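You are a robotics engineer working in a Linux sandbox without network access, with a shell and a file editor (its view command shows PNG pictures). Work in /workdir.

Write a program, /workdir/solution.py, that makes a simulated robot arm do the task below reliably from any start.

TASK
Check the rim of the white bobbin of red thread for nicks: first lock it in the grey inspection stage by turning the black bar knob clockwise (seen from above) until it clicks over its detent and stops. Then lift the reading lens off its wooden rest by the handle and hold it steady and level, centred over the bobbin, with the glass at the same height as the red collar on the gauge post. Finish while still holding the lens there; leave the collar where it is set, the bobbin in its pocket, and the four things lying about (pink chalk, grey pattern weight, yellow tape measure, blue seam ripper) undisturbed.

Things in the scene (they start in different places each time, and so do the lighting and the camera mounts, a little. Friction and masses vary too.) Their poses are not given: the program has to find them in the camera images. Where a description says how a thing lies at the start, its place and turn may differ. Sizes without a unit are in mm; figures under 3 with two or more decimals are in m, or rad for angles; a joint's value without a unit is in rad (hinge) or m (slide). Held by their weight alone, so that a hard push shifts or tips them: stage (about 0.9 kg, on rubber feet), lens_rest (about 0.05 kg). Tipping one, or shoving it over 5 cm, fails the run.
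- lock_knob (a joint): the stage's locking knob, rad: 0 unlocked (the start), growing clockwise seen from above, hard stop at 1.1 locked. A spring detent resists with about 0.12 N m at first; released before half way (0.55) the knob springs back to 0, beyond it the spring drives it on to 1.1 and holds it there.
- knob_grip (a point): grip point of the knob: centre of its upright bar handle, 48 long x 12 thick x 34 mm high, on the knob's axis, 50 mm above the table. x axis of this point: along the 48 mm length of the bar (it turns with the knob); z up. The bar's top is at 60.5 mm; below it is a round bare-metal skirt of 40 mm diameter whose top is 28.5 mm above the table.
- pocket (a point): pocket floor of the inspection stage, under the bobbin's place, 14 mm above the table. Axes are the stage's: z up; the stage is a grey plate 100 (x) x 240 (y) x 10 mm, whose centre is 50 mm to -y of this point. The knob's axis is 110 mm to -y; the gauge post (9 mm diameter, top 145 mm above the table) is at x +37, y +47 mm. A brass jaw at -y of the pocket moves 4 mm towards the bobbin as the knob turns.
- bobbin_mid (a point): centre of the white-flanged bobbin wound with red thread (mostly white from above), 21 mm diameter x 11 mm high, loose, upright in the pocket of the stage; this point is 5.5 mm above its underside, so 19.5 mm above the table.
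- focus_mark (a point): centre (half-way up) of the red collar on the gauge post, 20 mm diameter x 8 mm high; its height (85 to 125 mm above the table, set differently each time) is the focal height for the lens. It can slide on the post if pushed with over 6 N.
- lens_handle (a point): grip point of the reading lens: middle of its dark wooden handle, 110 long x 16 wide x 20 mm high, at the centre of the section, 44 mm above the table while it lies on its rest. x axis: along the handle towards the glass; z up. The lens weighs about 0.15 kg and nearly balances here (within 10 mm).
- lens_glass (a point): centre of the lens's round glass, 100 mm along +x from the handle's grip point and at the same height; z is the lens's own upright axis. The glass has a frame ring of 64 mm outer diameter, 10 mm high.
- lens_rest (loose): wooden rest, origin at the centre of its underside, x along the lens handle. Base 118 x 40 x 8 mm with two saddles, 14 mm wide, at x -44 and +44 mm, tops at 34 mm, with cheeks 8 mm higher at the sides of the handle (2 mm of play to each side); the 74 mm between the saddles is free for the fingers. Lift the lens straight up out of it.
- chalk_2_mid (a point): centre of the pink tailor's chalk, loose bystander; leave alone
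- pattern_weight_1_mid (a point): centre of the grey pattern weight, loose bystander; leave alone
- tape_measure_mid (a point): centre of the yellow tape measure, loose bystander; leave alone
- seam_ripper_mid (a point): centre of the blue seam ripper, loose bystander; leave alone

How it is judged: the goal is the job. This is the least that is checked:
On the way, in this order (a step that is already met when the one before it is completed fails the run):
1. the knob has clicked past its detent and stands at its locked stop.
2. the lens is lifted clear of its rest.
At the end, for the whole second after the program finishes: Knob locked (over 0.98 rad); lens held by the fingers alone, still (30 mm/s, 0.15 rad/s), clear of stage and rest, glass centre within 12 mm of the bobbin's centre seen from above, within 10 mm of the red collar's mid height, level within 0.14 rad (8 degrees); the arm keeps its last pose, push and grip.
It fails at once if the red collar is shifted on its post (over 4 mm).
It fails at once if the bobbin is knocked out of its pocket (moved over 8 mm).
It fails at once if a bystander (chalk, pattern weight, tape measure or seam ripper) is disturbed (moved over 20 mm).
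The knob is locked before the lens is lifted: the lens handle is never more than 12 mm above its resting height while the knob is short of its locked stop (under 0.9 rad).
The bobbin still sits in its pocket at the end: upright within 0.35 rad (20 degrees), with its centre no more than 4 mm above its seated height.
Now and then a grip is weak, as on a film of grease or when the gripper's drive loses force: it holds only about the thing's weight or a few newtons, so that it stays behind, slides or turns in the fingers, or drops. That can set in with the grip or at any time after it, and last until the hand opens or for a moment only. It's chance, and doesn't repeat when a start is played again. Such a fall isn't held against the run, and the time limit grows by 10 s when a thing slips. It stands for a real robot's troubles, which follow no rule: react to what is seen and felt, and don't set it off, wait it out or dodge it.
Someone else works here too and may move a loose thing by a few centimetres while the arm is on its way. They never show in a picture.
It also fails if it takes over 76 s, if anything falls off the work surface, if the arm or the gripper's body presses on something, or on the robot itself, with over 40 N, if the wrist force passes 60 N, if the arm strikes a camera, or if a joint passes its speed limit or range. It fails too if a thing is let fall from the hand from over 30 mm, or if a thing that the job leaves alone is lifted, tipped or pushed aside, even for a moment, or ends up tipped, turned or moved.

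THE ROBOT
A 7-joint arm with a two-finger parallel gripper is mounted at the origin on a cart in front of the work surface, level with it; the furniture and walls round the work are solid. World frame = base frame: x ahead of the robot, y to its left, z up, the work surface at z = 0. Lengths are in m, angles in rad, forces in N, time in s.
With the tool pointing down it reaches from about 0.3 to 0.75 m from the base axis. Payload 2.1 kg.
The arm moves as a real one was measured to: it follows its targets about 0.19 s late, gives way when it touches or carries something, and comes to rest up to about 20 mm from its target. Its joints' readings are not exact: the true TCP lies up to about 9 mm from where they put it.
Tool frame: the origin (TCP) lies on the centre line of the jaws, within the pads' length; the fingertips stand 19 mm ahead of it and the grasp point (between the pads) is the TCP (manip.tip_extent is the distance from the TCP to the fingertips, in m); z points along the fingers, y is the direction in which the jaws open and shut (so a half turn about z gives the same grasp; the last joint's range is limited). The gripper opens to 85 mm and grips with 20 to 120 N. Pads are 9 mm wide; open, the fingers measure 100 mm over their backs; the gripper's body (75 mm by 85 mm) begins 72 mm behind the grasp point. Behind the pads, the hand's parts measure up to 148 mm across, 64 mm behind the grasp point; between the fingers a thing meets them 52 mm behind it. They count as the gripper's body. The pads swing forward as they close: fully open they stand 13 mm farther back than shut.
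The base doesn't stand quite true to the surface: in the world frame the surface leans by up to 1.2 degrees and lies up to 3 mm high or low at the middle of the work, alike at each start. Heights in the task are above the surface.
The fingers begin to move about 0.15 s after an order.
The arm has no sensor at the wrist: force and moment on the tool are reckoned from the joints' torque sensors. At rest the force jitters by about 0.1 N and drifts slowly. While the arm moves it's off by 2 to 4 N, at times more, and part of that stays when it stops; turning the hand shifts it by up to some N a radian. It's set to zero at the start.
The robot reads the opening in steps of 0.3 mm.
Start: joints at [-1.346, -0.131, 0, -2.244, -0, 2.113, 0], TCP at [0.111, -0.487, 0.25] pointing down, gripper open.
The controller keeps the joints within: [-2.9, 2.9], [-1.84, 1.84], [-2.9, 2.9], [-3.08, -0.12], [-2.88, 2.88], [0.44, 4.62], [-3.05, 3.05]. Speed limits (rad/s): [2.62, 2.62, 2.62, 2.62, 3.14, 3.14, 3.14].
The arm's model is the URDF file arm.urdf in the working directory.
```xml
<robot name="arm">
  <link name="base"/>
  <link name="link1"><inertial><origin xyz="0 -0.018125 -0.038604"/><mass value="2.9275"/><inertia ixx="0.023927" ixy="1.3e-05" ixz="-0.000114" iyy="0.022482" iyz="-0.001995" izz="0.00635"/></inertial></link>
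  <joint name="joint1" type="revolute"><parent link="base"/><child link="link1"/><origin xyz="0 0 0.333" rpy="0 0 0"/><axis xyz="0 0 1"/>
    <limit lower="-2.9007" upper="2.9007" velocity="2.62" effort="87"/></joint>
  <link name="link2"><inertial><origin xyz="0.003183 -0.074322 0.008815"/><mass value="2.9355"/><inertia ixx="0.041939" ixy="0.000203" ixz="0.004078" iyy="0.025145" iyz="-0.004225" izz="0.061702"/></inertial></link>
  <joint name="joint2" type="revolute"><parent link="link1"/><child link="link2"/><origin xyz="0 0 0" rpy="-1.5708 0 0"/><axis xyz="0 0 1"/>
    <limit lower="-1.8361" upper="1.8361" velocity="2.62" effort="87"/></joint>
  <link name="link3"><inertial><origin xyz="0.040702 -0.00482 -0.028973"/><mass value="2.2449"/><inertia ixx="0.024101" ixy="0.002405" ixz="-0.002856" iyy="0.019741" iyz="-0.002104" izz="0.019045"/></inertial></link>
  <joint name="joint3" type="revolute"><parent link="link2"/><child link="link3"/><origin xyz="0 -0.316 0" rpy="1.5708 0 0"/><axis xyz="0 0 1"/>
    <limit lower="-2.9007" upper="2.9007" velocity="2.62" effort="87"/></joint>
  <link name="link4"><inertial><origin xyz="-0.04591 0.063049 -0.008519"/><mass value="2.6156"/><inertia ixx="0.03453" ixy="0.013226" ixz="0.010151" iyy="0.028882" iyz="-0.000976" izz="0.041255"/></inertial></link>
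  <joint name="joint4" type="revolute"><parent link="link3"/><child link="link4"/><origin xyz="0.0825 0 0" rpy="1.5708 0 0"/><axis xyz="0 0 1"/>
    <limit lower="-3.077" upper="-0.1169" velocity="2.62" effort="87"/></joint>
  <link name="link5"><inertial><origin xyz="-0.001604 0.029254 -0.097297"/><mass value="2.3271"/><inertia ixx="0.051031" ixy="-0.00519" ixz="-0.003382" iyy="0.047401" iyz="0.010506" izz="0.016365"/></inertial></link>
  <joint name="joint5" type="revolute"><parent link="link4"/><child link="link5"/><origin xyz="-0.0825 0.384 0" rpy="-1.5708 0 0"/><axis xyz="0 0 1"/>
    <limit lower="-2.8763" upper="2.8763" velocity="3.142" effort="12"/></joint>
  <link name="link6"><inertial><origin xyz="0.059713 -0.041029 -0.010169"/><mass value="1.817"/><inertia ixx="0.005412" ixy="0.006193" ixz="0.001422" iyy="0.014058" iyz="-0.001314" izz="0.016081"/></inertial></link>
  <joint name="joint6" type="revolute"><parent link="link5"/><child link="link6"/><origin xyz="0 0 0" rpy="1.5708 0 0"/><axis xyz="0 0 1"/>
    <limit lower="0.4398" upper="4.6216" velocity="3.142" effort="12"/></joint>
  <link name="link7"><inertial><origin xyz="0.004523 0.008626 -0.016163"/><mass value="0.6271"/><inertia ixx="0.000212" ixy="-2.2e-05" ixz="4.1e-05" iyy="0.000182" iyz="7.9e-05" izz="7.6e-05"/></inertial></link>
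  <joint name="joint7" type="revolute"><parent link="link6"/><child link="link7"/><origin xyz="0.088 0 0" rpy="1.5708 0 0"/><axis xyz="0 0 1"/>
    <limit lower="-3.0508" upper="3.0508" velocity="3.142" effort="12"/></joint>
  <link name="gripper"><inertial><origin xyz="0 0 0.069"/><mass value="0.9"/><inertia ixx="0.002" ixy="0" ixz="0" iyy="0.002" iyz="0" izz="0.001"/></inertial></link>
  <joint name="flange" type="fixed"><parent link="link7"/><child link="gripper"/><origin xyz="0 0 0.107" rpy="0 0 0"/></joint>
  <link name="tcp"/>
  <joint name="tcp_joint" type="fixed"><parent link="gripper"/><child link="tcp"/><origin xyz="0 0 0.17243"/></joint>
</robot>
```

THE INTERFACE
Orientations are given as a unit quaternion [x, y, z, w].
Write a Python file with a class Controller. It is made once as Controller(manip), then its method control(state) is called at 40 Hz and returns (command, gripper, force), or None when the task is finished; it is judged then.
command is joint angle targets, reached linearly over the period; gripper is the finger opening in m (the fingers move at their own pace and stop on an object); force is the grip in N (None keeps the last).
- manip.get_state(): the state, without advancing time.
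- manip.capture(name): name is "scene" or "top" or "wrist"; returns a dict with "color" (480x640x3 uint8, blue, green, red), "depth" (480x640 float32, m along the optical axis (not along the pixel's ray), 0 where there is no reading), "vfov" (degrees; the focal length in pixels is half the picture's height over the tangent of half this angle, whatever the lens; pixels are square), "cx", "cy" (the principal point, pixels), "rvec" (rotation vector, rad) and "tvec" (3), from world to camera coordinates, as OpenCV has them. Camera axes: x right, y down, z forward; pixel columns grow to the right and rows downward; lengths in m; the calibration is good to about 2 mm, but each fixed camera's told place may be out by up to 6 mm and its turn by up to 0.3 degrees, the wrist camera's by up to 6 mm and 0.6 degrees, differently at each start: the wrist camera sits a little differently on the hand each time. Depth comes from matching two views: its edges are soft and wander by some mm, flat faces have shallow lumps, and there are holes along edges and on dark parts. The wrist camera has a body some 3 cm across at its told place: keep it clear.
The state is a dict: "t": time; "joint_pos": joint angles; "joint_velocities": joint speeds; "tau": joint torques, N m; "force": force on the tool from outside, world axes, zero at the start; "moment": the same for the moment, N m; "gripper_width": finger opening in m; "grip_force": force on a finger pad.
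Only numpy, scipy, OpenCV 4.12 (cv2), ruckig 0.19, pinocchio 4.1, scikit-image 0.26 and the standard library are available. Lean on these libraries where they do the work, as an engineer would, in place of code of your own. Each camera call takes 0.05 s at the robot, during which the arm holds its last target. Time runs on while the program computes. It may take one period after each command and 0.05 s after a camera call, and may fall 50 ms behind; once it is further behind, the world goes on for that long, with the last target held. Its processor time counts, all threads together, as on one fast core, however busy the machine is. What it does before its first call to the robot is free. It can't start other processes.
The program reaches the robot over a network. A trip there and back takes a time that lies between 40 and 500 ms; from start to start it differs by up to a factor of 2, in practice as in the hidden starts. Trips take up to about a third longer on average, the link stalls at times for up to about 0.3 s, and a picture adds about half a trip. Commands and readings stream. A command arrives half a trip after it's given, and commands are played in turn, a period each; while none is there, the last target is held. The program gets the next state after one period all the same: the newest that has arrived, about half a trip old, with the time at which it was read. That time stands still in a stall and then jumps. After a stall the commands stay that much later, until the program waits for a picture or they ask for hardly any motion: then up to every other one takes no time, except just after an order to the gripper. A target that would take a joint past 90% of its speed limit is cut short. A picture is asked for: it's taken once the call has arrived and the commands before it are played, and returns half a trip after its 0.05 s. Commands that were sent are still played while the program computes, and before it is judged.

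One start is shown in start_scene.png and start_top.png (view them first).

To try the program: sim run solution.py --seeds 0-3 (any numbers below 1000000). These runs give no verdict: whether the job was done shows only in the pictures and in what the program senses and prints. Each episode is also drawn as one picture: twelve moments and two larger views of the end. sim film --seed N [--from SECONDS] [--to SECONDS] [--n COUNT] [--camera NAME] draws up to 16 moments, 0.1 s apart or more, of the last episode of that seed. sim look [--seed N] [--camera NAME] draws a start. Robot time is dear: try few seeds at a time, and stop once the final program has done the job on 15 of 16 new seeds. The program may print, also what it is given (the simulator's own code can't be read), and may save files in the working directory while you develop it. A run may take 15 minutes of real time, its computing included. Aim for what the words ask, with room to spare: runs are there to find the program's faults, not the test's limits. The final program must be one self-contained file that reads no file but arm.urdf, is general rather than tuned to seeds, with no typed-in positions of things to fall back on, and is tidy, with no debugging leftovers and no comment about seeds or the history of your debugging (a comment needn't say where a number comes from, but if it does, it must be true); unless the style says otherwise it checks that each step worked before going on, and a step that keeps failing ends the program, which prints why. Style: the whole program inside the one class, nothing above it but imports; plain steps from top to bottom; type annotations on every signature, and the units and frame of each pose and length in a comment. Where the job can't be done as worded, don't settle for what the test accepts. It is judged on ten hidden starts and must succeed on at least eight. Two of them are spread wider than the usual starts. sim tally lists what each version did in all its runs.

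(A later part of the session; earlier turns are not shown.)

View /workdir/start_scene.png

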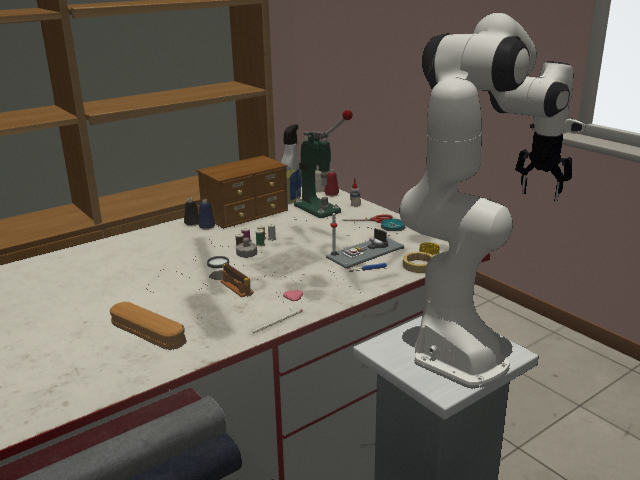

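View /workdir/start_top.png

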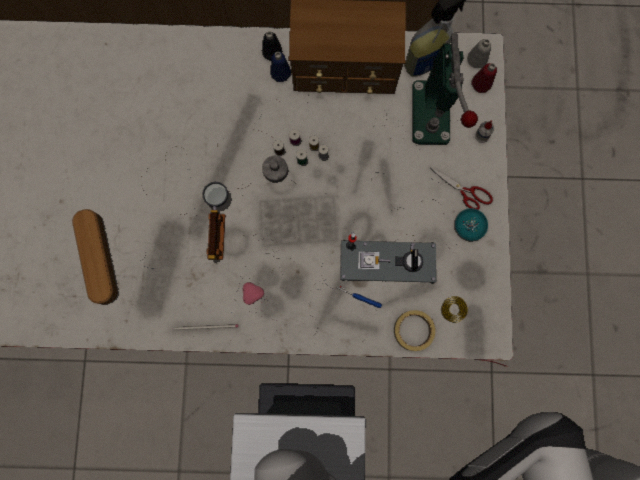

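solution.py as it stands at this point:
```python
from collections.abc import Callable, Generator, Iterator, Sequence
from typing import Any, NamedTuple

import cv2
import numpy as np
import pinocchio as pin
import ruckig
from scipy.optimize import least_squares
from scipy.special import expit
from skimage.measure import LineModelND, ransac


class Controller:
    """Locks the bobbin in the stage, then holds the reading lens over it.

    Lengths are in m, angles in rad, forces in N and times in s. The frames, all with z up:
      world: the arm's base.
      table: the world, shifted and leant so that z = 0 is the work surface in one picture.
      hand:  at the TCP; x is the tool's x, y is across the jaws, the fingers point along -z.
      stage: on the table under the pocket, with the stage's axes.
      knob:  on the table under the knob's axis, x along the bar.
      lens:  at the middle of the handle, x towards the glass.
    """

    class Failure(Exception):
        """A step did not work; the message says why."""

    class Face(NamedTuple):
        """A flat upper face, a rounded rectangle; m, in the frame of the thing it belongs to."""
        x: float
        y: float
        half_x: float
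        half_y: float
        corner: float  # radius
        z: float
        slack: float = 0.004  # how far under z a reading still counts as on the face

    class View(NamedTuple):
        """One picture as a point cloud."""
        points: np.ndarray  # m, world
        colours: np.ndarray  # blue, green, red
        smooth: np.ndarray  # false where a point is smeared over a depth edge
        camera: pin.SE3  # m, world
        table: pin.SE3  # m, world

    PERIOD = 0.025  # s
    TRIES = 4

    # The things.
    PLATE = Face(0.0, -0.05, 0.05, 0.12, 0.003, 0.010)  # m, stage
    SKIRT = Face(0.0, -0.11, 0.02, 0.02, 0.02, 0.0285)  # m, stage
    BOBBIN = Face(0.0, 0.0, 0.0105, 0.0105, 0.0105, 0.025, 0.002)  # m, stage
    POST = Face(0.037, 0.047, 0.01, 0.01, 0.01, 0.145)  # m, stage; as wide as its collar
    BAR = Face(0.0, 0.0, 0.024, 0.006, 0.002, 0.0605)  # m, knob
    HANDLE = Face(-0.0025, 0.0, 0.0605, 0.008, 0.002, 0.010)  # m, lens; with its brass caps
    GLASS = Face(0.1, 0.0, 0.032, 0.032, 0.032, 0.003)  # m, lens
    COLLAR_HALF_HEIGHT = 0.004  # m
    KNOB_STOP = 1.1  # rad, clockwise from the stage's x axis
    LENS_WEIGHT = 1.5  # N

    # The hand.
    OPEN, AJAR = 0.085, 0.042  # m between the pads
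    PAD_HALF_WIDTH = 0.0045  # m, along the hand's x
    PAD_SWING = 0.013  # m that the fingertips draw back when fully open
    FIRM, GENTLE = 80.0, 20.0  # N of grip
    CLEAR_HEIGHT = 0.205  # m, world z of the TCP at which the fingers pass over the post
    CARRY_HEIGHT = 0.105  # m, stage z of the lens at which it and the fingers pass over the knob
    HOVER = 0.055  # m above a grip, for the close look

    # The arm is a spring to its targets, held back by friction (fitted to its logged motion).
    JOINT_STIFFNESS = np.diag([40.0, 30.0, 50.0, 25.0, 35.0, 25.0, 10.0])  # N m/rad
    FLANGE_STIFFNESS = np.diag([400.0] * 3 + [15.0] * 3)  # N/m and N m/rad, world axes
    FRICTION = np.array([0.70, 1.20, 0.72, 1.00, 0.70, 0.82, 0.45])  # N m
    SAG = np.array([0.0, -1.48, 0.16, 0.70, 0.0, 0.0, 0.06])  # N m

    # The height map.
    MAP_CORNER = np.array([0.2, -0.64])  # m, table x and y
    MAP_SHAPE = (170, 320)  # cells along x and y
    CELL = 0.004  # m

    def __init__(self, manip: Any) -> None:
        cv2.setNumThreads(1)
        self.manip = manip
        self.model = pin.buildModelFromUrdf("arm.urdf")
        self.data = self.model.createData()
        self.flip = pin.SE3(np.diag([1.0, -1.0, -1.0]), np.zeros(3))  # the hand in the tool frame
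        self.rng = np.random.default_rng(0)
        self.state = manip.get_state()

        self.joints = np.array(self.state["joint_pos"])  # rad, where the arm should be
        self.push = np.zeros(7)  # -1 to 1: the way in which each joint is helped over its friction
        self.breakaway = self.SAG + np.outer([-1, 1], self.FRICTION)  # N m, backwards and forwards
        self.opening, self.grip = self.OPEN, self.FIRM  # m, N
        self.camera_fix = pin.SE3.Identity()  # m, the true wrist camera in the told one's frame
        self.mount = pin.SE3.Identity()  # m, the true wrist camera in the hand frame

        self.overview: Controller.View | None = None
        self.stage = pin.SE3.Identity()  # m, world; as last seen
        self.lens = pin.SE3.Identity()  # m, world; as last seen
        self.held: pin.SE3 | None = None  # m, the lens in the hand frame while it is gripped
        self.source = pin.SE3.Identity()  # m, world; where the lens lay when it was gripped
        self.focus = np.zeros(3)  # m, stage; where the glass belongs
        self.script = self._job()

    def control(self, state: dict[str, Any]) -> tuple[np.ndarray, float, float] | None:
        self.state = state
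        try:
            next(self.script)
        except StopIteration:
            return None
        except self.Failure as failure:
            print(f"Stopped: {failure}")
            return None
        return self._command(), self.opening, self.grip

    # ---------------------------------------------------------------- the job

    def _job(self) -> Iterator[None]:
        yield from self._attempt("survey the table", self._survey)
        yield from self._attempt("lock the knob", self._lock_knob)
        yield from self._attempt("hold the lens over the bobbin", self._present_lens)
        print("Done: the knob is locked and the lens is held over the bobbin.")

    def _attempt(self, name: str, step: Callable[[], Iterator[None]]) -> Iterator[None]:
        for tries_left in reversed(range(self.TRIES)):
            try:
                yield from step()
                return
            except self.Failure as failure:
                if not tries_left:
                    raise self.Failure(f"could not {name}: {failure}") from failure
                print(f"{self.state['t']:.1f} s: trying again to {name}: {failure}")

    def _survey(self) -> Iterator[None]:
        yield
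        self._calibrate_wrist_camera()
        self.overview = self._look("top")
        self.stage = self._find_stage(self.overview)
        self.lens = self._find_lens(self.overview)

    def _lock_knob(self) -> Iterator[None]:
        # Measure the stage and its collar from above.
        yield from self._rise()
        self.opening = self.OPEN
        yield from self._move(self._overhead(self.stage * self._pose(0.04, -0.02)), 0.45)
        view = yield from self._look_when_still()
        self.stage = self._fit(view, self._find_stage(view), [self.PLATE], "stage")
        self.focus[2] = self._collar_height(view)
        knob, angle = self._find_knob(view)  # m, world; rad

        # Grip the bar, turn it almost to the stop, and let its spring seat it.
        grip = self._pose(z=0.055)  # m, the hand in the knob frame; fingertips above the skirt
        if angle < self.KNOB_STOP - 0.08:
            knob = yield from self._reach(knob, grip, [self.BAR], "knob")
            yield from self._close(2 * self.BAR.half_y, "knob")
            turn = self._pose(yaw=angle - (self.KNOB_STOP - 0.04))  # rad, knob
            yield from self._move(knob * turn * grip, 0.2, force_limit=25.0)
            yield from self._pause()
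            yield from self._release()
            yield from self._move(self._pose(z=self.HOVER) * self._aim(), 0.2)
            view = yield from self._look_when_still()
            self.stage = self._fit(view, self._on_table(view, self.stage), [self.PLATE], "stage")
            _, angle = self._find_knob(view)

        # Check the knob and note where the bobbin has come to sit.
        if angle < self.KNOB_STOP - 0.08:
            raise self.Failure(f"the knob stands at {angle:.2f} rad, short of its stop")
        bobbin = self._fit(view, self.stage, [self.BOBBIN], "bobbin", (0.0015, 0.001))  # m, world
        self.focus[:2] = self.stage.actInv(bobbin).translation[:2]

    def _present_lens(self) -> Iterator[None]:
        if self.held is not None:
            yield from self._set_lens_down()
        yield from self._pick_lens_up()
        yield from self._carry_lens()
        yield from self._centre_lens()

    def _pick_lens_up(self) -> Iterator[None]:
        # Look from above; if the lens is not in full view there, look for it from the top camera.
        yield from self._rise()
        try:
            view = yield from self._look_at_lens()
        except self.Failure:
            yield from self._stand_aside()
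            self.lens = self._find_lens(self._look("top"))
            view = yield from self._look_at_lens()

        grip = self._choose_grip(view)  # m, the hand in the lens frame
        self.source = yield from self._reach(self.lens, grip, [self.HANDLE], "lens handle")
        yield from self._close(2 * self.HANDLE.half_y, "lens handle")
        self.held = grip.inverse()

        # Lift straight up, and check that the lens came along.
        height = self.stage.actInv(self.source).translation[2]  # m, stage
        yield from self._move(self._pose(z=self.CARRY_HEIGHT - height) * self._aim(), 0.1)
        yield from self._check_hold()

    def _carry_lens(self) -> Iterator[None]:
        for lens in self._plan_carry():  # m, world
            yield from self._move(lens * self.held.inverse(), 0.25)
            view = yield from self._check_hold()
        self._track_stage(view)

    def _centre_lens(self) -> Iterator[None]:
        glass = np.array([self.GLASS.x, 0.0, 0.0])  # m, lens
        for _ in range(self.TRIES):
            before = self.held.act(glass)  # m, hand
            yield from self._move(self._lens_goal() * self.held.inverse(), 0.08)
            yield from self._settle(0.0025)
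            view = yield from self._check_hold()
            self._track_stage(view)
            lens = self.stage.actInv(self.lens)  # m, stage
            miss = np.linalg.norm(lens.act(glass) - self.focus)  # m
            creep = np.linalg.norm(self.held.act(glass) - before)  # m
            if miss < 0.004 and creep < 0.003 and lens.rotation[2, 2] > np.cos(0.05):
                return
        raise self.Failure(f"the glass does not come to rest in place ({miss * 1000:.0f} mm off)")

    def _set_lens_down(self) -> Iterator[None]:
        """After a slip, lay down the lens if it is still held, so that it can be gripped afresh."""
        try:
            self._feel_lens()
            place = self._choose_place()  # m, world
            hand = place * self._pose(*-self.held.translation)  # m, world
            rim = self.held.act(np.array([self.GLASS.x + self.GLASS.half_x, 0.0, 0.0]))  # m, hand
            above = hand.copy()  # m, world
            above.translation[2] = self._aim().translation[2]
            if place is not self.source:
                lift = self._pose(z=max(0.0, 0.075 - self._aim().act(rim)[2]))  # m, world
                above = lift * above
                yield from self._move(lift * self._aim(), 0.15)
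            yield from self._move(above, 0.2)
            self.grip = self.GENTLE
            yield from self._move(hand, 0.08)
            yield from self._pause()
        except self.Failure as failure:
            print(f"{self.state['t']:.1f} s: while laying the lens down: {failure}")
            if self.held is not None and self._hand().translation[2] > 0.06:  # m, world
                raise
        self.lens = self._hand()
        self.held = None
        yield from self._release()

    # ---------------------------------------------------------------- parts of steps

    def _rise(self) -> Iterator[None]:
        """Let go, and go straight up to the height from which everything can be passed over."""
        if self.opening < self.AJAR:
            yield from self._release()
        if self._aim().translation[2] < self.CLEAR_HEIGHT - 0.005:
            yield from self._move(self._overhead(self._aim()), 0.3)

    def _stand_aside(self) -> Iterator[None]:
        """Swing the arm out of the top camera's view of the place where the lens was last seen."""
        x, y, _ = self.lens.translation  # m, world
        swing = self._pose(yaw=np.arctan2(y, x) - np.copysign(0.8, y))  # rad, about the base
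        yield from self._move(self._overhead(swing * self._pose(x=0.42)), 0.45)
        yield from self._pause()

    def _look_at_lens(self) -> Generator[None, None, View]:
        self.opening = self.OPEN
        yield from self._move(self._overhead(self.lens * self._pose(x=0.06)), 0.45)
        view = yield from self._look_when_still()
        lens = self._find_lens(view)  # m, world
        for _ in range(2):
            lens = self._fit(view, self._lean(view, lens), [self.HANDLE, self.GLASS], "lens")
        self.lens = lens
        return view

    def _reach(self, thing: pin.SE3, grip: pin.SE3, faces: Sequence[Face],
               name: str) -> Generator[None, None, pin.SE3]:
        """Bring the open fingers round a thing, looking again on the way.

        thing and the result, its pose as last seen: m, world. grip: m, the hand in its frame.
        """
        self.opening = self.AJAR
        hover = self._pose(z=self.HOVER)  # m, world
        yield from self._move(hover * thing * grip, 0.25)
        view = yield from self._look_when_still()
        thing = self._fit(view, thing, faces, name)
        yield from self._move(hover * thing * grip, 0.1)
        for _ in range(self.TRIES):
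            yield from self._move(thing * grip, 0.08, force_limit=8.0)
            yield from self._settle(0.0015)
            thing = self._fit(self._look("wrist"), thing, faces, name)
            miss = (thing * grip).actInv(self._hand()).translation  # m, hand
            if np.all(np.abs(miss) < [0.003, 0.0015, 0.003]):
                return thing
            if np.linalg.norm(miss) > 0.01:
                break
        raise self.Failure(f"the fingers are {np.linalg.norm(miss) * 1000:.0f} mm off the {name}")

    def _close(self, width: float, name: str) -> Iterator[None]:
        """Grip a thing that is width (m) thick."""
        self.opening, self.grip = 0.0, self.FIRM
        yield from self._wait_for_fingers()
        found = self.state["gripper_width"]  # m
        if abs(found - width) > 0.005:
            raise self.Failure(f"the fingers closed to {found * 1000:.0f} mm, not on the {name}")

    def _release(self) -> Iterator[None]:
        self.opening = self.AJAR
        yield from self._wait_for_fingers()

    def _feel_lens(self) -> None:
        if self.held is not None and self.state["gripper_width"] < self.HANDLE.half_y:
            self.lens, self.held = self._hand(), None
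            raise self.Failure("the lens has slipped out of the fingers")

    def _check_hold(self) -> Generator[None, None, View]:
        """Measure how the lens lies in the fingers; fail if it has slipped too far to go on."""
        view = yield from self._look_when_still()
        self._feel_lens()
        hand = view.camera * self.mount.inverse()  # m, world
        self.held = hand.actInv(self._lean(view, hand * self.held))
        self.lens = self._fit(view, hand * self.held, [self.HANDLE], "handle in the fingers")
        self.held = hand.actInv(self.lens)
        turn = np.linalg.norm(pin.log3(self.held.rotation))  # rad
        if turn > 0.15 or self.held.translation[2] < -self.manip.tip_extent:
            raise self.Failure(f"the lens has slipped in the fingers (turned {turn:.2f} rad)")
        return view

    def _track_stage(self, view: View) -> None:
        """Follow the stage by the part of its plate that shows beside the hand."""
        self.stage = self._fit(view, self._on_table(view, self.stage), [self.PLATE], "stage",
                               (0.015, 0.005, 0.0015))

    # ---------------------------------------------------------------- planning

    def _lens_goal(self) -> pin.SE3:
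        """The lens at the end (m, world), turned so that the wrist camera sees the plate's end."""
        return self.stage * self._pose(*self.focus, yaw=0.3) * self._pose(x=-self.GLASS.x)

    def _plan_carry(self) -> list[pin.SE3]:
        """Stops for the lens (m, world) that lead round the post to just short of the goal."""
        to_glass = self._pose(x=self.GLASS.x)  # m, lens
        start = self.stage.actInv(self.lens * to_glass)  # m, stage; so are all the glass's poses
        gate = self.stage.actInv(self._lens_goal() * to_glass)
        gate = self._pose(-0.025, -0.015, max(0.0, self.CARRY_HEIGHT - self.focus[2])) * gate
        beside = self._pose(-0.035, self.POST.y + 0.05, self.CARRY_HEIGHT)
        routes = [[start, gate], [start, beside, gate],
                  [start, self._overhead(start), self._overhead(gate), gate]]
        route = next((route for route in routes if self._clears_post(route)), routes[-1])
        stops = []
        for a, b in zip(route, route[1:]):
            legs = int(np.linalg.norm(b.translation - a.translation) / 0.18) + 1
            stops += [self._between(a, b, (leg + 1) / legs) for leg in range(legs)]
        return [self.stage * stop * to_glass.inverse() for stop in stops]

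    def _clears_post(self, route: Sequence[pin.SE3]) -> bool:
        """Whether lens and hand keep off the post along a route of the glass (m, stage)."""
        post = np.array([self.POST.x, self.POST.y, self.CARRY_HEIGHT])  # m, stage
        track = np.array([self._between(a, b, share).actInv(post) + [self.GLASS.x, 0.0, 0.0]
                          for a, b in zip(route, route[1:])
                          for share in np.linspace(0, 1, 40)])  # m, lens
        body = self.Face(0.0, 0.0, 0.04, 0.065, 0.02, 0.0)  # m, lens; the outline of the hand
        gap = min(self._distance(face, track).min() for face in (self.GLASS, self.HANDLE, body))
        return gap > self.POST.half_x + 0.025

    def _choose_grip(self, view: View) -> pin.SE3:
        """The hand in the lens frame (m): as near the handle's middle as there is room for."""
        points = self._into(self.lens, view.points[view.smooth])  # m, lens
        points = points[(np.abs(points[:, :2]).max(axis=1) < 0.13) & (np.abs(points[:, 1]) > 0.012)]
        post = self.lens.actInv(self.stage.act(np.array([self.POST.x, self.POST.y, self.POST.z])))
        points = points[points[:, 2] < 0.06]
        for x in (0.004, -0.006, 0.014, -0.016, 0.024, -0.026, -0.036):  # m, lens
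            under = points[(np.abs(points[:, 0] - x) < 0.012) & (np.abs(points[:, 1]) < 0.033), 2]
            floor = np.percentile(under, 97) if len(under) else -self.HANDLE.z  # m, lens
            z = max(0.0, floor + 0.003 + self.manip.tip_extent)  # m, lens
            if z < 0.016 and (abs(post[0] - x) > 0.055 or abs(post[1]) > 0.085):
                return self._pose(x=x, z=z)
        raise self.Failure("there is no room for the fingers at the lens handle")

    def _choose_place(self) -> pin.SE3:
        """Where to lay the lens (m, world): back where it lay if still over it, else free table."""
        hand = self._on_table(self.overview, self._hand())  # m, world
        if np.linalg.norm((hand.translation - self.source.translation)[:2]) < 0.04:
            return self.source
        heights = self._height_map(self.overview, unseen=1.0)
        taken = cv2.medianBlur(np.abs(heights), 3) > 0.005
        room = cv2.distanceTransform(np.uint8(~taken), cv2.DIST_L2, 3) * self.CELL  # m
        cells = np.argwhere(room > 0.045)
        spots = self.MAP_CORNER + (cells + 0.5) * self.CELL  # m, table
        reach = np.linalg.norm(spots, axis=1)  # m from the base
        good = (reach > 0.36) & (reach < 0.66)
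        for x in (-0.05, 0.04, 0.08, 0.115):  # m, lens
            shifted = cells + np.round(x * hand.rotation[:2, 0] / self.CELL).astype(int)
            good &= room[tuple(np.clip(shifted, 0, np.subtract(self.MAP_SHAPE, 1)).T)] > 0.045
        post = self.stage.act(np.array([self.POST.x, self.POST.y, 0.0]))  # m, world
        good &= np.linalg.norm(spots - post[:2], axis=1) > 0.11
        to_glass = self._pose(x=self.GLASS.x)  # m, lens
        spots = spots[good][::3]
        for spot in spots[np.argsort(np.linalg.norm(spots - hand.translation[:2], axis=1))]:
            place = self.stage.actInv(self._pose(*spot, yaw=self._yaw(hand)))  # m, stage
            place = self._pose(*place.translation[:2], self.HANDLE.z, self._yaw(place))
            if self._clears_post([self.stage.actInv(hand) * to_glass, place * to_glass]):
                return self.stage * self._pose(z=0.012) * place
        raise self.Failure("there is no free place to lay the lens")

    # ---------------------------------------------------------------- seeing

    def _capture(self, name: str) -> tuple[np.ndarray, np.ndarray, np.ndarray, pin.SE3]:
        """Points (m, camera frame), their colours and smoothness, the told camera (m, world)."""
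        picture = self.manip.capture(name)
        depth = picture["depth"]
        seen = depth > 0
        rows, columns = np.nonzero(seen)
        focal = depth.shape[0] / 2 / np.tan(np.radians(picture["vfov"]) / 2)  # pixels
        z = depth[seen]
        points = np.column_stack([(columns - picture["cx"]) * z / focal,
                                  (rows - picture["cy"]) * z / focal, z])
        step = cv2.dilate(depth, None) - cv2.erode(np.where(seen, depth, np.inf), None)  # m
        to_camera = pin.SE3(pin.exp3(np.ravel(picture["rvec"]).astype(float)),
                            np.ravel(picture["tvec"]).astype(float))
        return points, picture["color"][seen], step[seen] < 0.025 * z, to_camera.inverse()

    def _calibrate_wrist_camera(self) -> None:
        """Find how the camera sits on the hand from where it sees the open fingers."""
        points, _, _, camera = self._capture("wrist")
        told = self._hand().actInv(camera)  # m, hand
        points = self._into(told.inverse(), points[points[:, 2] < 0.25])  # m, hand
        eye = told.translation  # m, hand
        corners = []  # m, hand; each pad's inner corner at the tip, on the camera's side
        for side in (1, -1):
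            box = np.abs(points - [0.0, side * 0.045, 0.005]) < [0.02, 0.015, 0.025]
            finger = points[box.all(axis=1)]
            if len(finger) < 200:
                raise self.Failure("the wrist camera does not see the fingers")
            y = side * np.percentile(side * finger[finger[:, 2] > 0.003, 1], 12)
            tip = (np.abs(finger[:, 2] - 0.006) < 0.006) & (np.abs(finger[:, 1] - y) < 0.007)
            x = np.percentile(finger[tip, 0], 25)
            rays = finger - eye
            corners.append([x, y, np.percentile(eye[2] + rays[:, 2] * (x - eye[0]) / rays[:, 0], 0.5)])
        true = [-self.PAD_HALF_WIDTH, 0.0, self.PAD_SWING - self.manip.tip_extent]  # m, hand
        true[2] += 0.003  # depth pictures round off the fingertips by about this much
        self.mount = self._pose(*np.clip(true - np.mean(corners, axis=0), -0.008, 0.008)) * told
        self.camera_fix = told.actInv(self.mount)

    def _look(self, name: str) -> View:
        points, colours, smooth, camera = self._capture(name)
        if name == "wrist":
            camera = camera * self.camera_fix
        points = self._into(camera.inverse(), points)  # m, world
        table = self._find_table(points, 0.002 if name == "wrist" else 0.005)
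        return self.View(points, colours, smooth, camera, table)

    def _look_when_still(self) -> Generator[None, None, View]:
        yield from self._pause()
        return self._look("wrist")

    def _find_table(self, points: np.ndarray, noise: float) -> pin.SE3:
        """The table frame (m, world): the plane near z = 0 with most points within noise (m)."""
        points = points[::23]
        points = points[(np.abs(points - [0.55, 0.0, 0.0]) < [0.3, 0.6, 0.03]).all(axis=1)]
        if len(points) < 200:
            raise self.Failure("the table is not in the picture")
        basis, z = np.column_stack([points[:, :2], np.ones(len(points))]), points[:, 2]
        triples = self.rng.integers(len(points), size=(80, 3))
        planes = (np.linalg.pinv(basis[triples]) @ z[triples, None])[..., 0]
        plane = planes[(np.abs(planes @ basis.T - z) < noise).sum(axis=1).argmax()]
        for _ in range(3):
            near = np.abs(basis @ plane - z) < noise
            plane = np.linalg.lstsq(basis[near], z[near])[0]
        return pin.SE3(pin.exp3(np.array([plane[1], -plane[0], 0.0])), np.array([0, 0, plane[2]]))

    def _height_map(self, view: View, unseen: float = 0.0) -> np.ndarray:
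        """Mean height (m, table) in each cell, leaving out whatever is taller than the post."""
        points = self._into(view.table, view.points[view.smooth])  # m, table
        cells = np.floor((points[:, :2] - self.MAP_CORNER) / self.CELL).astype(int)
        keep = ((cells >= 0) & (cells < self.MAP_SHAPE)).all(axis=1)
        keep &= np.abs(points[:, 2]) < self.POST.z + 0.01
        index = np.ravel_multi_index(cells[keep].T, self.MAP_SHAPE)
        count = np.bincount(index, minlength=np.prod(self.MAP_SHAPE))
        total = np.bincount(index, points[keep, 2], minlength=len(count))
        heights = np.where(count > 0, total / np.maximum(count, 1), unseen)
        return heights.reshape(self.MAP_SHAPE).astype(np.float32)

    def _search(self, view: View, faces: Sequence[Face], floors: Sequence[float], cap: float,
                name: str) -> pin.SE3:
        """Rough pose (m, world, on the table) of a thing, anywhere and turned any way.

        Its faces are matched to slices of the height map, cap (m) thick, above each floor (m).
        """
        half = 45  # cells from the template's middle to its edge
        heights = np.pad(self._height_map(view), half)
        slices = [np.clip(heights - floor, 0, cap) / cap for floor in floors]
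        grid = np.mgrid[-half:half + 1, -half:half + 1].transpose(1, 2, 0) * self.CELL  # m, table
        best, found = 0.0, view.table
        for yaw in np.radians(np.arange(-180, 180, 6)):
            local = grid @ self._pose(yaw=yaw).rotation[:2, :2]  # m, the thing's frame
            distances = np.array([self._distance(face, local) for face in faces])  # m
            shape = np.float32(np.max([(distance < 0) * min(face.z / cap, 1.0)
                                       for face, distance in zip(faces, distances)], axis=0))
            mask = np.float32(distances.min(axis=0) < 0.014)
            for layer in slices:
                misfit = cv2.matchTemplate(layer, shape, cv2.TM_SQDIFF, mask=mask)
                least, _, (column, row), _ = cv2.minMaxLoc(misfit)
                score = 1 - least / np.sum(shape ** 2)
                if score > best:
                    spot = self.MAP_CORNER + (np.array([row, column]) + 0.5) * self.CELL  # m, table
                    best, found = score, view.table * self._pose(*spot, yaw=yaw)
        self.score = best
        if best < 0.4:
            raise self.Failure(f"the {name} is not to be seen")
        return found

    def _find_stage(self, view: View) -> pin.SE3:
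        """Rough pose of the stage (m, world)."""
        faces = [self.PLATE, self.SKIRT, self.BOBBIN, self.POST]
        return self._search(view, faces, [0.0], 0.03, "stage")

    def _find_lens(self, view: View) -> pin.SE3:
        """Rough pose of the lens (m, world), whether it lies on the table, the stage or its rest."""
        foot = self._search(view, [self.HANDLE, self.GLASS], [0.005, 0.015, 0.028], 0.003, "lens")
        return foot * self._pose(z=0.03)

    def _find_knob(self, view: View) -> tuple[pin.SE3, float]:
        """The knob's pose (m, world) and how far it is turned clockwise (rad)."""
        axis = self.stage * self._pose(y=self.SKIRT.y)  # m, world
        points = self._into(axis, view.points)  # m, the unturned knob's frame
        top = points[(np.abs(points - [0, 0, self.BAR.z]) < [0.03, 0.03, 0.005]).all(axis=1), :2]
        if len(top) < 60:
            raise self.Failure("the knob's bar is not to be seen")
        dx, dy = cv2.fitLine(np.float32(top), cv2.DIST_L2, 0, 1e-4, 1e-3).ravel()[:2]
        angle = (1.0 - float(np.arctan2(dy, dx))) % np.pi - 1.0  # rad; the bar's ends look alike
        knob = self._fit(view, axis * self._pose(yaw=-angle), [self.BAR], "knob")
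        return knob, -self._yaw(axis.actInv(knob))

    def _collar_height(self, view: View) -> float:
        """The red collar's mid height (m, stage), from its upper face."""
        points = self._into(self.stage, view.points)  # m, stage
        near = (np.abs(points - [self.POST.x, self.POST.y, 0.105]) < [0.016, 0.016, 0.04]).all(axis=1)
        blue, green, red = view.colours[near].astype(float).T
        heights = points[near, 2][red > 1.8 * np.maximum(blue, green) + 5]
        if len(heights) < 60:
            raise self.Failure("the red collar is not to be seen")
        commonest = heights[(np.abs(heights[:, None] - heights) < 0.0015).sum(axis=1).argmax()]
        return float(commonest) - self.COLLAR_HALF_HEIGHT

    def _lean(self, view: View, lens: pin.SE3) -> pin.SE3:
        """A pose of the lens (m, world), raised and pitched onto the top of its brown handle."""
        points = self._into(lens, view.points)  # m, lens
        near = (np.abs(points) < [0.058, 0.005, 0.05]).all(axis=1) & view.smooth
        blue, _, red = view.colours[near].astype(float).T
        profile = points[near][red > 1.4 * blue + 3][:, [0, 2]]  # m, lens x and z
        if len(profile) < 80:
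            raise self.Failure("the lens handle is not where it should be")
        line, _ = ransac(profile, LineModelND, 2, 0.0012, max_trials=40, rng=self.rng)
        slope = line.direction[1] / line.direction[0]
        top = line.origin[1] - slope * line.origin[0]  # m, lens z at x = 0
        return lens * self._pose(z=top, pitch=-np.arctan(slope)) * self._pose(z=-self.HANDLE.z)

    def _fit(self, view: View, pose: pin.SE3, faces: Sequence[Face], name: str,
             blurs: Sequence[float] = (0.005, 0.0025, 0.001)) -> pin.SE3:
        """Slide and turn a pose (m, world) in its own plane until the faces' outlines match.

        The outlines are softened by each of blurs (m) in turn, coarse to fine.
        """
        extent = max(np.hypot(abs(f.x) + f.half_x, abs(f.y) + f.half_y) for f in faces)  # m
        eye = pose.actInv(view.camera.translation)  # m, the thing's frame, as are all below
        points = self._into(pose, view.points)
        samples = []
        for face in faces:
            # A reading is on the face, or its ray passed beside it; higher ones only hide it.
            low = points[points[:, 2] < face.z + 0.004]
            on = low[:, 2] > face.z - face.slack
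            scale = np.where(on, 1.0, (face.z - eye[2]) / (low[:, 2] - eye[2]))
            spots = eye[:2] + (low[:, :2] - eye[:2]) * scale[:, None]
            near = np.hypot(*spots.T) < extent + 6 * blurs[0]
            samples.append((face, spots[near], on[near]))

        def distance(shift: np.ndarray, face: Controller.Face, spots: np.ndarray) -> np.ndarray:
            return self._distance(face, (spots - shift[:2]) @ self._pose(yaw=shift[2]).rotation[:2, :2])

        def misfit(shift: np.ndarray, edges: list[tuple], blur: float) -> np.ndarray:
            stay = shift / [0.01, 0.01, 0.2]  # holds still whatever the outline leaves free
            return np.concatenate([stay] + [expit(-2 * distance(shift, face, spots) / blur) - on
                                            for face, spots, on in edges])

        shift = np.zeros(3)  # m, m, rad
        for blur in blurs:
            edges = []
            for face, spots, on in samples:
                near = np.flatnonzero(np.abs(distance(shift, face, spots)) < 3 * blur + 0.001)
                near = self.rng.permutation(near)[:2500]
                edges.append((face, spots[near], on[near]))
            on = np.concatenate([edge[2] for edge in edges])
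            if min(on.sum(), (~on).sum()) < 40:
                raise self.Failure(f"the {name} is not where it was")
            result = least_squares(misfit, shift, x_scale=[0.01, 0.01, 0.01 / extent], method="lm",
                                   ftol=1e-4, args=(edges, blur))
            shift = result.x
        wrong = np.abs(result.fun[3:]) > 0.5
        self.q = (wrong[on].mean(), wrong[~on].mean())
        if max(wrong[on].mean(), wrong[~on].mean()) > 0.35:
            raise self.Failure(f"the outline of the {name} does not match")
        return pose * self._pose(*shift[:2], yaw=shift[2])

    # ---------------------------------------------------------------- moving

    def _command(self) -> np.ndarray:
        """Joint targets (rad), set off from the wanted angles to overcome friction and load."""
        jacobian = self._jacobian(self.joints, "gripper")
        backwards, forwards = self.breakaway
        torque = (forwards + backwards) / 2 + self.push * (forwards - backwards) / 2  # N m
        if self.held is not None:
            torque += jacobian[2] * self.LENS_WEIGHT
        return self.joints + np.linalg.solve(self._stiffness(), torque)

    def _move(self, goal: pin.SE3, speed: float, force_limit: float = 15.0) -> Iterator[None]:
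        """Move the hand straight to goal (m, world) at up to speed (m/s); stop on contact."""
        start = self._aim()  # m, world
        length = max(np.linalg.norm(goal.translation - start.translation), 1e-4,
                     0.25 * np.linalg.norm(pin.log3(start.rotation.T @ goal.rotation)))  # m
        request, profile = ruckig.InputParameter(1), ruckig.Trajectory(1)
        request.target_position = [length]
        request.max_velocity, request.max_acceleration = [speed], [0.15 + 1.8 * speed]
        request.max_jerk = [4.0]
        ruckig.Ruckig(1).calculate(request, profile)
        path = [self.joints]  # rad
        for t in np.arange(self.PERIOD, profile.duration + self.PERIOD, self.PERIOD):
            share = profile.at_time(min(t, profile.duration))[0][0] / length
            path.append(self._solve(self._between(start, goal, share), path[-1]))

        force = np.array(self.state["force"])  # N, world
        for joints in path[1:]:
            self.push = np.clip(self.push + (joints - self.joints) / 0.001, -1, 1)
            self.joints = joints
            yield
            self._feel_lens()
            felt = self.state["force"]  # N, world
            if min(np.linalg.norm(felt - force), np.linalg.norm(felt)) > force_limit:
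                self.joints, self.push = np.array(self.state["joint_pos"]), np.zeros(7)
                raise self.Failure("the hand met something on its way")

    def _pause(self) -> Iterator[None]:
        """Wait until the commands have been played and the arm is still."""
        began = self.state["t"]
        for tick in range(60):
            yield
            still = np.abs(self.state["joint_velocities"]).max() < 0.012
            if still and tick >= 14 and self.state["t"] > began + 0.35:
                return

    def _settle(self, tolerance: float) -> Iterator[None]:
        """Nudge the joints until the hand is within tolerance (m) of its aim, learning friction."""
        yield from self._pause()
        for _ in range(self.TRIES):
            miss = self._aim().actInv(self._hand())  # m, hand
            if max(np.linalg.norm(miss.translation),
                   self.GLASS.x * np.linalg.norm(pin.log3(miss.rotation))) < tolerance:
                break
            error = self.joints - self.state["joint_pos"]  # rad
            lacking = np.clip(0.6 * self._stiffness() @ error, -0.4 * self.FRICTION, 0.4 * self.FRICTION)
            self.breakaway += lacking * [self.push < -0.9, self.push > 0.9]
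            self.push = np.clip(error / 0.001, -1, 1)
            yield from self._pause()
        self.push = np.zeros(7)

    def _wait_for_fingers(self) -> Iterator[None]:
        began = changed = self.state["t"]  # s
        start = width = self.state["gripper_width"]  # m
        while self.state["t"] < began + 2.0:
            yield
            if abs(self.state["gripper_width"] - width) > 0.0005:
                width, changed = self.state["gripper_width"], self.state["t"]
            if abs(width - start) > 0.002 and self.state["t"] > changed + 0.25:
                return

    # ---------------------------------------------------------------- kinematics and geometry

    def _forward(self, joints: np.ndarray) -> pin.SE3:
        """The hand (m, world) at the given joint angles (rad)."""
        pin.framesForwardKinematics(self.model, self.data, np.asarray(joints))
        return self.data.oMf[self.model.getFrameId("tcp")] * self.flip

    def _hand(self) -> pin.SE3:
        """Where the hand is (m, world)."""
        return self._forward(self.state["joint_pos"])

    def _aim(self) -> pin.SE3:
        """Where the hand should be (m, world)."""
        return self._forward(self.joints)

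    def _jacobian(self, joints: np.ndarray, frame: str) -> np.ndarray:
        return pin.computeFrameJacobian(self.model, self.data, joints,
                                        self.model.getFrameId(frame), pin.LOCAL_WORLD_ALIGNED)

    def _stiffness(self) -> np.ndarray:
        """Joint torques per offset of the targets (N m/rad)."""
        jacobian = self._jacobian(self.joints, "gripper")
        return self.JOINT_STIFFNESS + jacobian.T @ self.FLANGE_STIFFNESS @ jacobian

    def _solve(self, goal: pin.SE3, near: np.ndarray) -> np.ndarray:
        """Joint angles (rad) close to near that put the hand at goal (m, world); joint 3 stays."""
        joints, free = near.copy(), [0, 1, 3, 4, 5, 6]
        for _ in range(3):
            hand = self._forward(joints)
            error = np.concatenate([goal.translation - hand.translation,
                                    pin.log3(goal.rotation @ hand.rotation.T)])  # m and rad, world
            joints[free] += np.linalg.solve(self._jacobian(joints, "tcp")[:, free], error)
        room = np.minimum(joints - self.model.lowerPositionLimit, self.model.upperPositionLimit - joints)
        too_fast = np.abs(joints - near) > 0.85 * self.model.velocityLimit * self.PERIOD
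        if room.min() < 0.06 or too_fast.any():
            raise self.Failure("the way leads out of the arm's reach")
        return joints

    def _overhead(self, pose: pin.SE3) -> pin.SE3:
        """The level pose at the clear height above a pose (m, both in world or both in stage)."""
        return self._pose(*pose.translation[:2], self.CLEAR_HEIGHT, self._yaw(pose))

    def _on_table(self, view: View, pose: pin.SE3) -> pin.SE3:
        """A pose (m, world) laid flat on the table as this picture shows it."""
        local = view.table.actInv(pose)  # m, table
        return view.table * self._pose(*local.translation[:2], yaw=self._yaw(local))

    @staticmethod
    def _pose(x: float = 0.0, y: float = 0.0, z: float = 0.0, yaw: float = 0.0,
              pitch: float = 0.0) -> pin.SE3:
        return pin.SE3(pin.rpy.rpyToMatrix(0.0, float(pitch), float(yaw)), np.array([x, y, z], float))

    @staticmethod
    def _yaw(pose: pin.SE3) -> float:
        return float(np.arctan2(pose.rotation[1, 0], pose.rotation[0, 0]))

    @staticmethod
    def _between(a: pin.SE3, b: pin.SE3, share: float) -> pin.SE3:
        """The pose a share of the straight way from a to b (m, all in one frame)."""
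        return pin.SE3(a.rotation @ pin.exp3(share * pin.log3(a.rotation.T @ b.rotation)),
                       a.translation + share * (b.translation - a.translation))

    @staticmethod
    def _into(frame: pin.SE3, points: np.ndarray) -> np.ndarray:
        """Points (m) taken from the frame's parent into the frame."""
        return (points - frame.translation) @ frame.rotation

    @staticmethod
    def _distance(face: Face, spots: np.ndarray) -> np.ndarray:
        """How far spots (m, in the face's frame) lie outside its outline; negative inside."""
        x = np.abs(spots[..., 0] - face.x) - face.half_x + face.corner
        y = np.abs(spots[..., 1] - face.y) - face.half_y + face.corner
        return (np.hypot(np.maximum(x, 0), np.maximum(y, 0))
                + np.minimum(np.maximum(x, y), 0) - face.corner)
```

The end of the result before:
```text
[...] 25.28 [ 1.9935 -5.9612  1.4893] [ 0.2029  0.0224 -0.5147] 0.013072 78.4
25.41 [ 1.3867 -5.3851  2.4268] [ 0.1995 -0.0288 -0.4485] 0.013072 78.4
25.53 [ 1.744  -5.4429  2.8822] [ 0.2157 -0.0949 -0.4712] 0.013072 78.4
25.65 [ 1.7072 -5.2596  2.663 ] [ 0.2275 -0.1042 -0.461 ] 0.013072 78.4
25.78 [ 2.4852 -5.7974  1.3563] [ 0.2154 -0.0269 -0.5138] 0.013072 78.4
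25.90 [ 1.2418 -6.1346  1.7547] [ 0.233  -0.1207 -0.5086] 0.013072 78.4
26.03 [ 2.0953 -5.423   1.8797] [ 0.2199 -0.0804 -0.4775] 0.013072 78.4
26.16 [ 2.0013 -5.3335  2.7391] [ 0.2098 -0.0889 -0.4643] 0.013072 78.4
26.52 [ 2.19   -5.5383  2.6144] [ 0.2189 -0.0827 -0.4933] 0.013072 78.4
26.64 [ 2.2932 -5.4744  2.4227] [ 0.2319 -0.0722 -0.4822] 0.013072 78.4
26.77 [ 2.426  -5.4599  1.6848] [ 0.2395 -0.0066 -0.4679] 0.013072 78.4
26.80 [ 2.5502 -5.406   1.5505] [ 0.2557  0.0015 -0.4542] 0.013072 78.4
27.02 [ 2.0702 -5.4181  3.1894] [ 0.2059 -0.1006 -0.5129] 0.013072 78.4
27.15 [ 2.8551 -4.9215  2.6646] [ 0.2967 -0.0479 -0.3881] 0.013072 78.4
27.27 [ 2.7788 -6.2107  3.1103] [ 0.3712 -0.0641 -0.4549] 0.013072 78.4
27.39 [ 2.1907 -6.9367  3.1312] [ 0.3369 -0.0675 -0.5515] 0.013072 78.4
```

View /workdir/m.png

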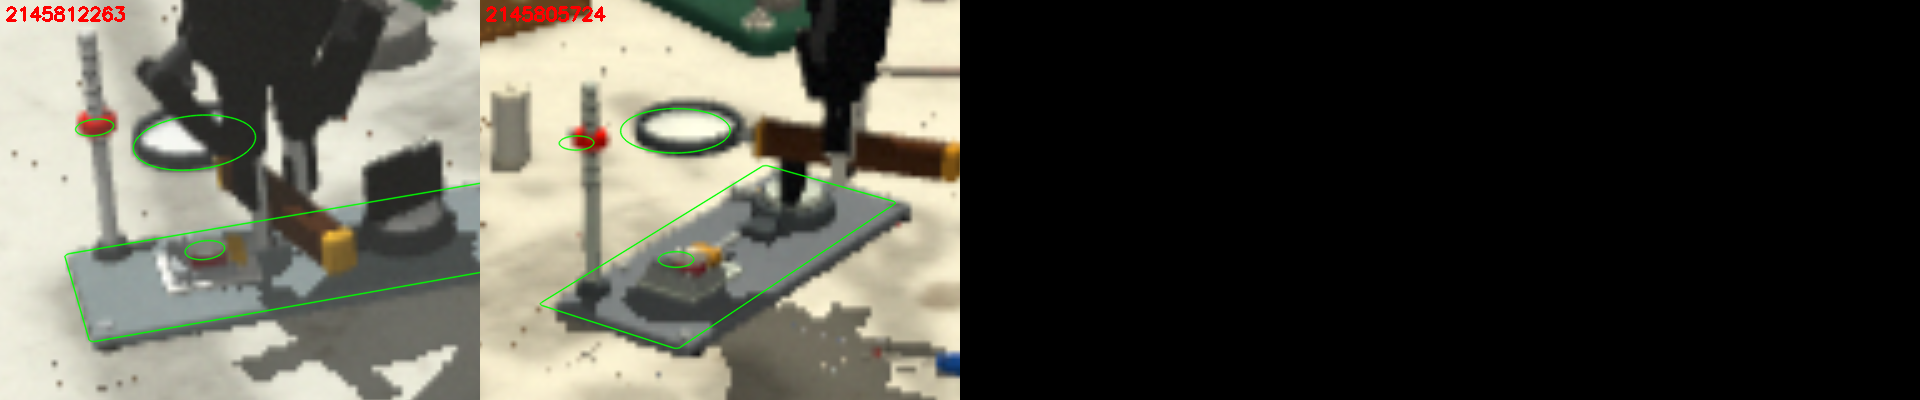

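```bash
cd /workdir; sed -i 's/if abs(found - width) > 0.005:/if not -0.007 < found - width < 0.004:  # m; the fingers flex under the grip/; s/force_limit: float = 15.0/force_limit: float = 20.0/' solution.py; cat solution.py harness.txt > dev.py; sim run dev.py --seeds 2-9
```

```text
seed 2: ran (33.36 s, 3.54 s of it while the program computed)
  peaks (forces smoothed over 0.04 s; joint_speed as a share of its limit): {'wrist_N': 3.57, 'joint_speed': 0.62}
  printed:
    Done: the knob is locked and the lens is held over the bobbin.
    END t=30.9 2148441620 focus [  0.4   0.1 111.5] miss [-1.3 -0.1  2. ] held [-6.1 -0.4  0.8] [ 0.   0.  -0.1] knob 1.095 grip 78
seed 3: ran (36.39 s, 3.94 s of it while the program computed)
  peaks (forces smoothed over 0.04 s; joint_speed as a share of its limit): {'wrist_N': 4.8, 'joint_speed': 0.37}
  printed:
    Done: the knob is locked and the lens is held over the bobbin.
    END t=34.0 2148493018 focus [  0.3  -1.4 110.9] miss [-1.4  0.2  1. ] held [-5.9 -0.5  0.2] [-0.   0.3 -0.2] knob 1.097 grip 78
seed 4: ran (36.17 s, 3.72 s of it while the program computed)
  peaks (forces smoothed over 0.04 s; joint_speed as a share of its limit): {'wrist_N': 3.78, 'joint_speed': 0.66}
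  printed:
    Done: the knob is locked and the lens is held over the bobbin.
    END t=33.5 2148508360 focus [  0.4  -1.8 121.5] miss [-1.  -1.2  2.8] held [-5.5 -0.7  0.2] [ 0.  -0.1 -0.5] knob 1.091 grip 78
seed 5: ran (33.35 s, 3.62 s of it while the program computed)
  peaks (forces smoothed over 0.04 s; joint_speed as a share of its limit): {'wrist_N': 5.36, 'joint_speed': 0.4}
  printed:
    Done: the knob is locked and the lens is held over the bobbin.
    END t=30.9 2148437193 focus [  0.2  -0.6 104.3] miss [-0.9  0.4  2. ] held [-5.7 -0.4  0.6] [0.  0.2 0.1] knob 1.099 grip 78
seed 6: ran (36.78 s, 3.58 s of it while the program computed)
  peaks (forces smoothed over 0.04 s; joint_speed as a share of its limit): {'wrist_N': 4.23, 'joint_speed': 0.7}
  printed:
    Done: the knob is locked and the lens is held over the bobbin.
    END t=34.1 2149113141 focus [  0.5  -0.9 101.1] miss [-0.8 -0.6  1.7] held [-6.3 -0.6  0.7] [ 0.   0.  -0.2] knob 1.106 grip 78
seed 7: ran (34.49 s, 3.48 s of it while the program computed)
  peaks (forces smoothed over 0.04 s; joint_speed as a share of its limit): {'wrist_N': 6.09, 'joint_speed': 0.41}
  printed:
    Done: the knob is locked and the lens is held over the bobbin.
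    END t=32.1 2149095949 focus [ 0.4 -0.2 84.9] miss [ 1.3 -0.9  3. ] held [-6.6 -0.5  1.5] [ 0.   0.2 -0.2] knob 1.097 grip 78
seed 8: ran (37.33 s, 3.6 s of it while the program computed)
  peaks (forces smoothed over 0.04 s; joint_speed as a share of its limit): {'wrist_N': 3.97, 'joint_speed': 0.56}
  printed:
    Done: the knob is locked and the lens is held over the bobbin.
    END t=34.6 2149154564 focus [ 0.3 -0.5 89.8] miss [-0.2 -0.7  2.9] held [-5.5 -0.4 -0.2] [ 0.  -0.2 -0.3] knob 1.099 grip 78
seed 9: ran (32.63 s, 3.42 s of it while the program computed)
  peaks (forces smoothed over 0.04 s; joint_speed as a share of its limit): {'wrist_N': 4.5, 'joint_speed': 0.42}
  printed:
    Done: the knob is locked and the lens is held over the bobbin.
    END t=30.2 2149102957 focus [  0.3  -1.3 103. ] miss [-1.1  0.7  0.7] held [-5.6 -0.5 -0.9] [-0.   0.3 -0.4] knob 1.108 grip 79
seed 2 drawn, picture: /workdir/pics/film_15_2.png
seed 3 drawn, picture: /workdir/pics/film_15_3.png
seed 4 drawn, picture: /workdir/pics/film_15_4.png
seed 5 drawn, picture: /workdir/pics/film_15_5.png
seed 6 drawn, picture: /workdir/pics/film_15_6.png
seed 7 drawn, picture: /workdir/pics/film_15_7.png
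seed 8 drawn, picture: /workdir/pics/film_15_8.png
seed 9 drawn, picture: /workdir/pics/film_15_9.png
8 run
```

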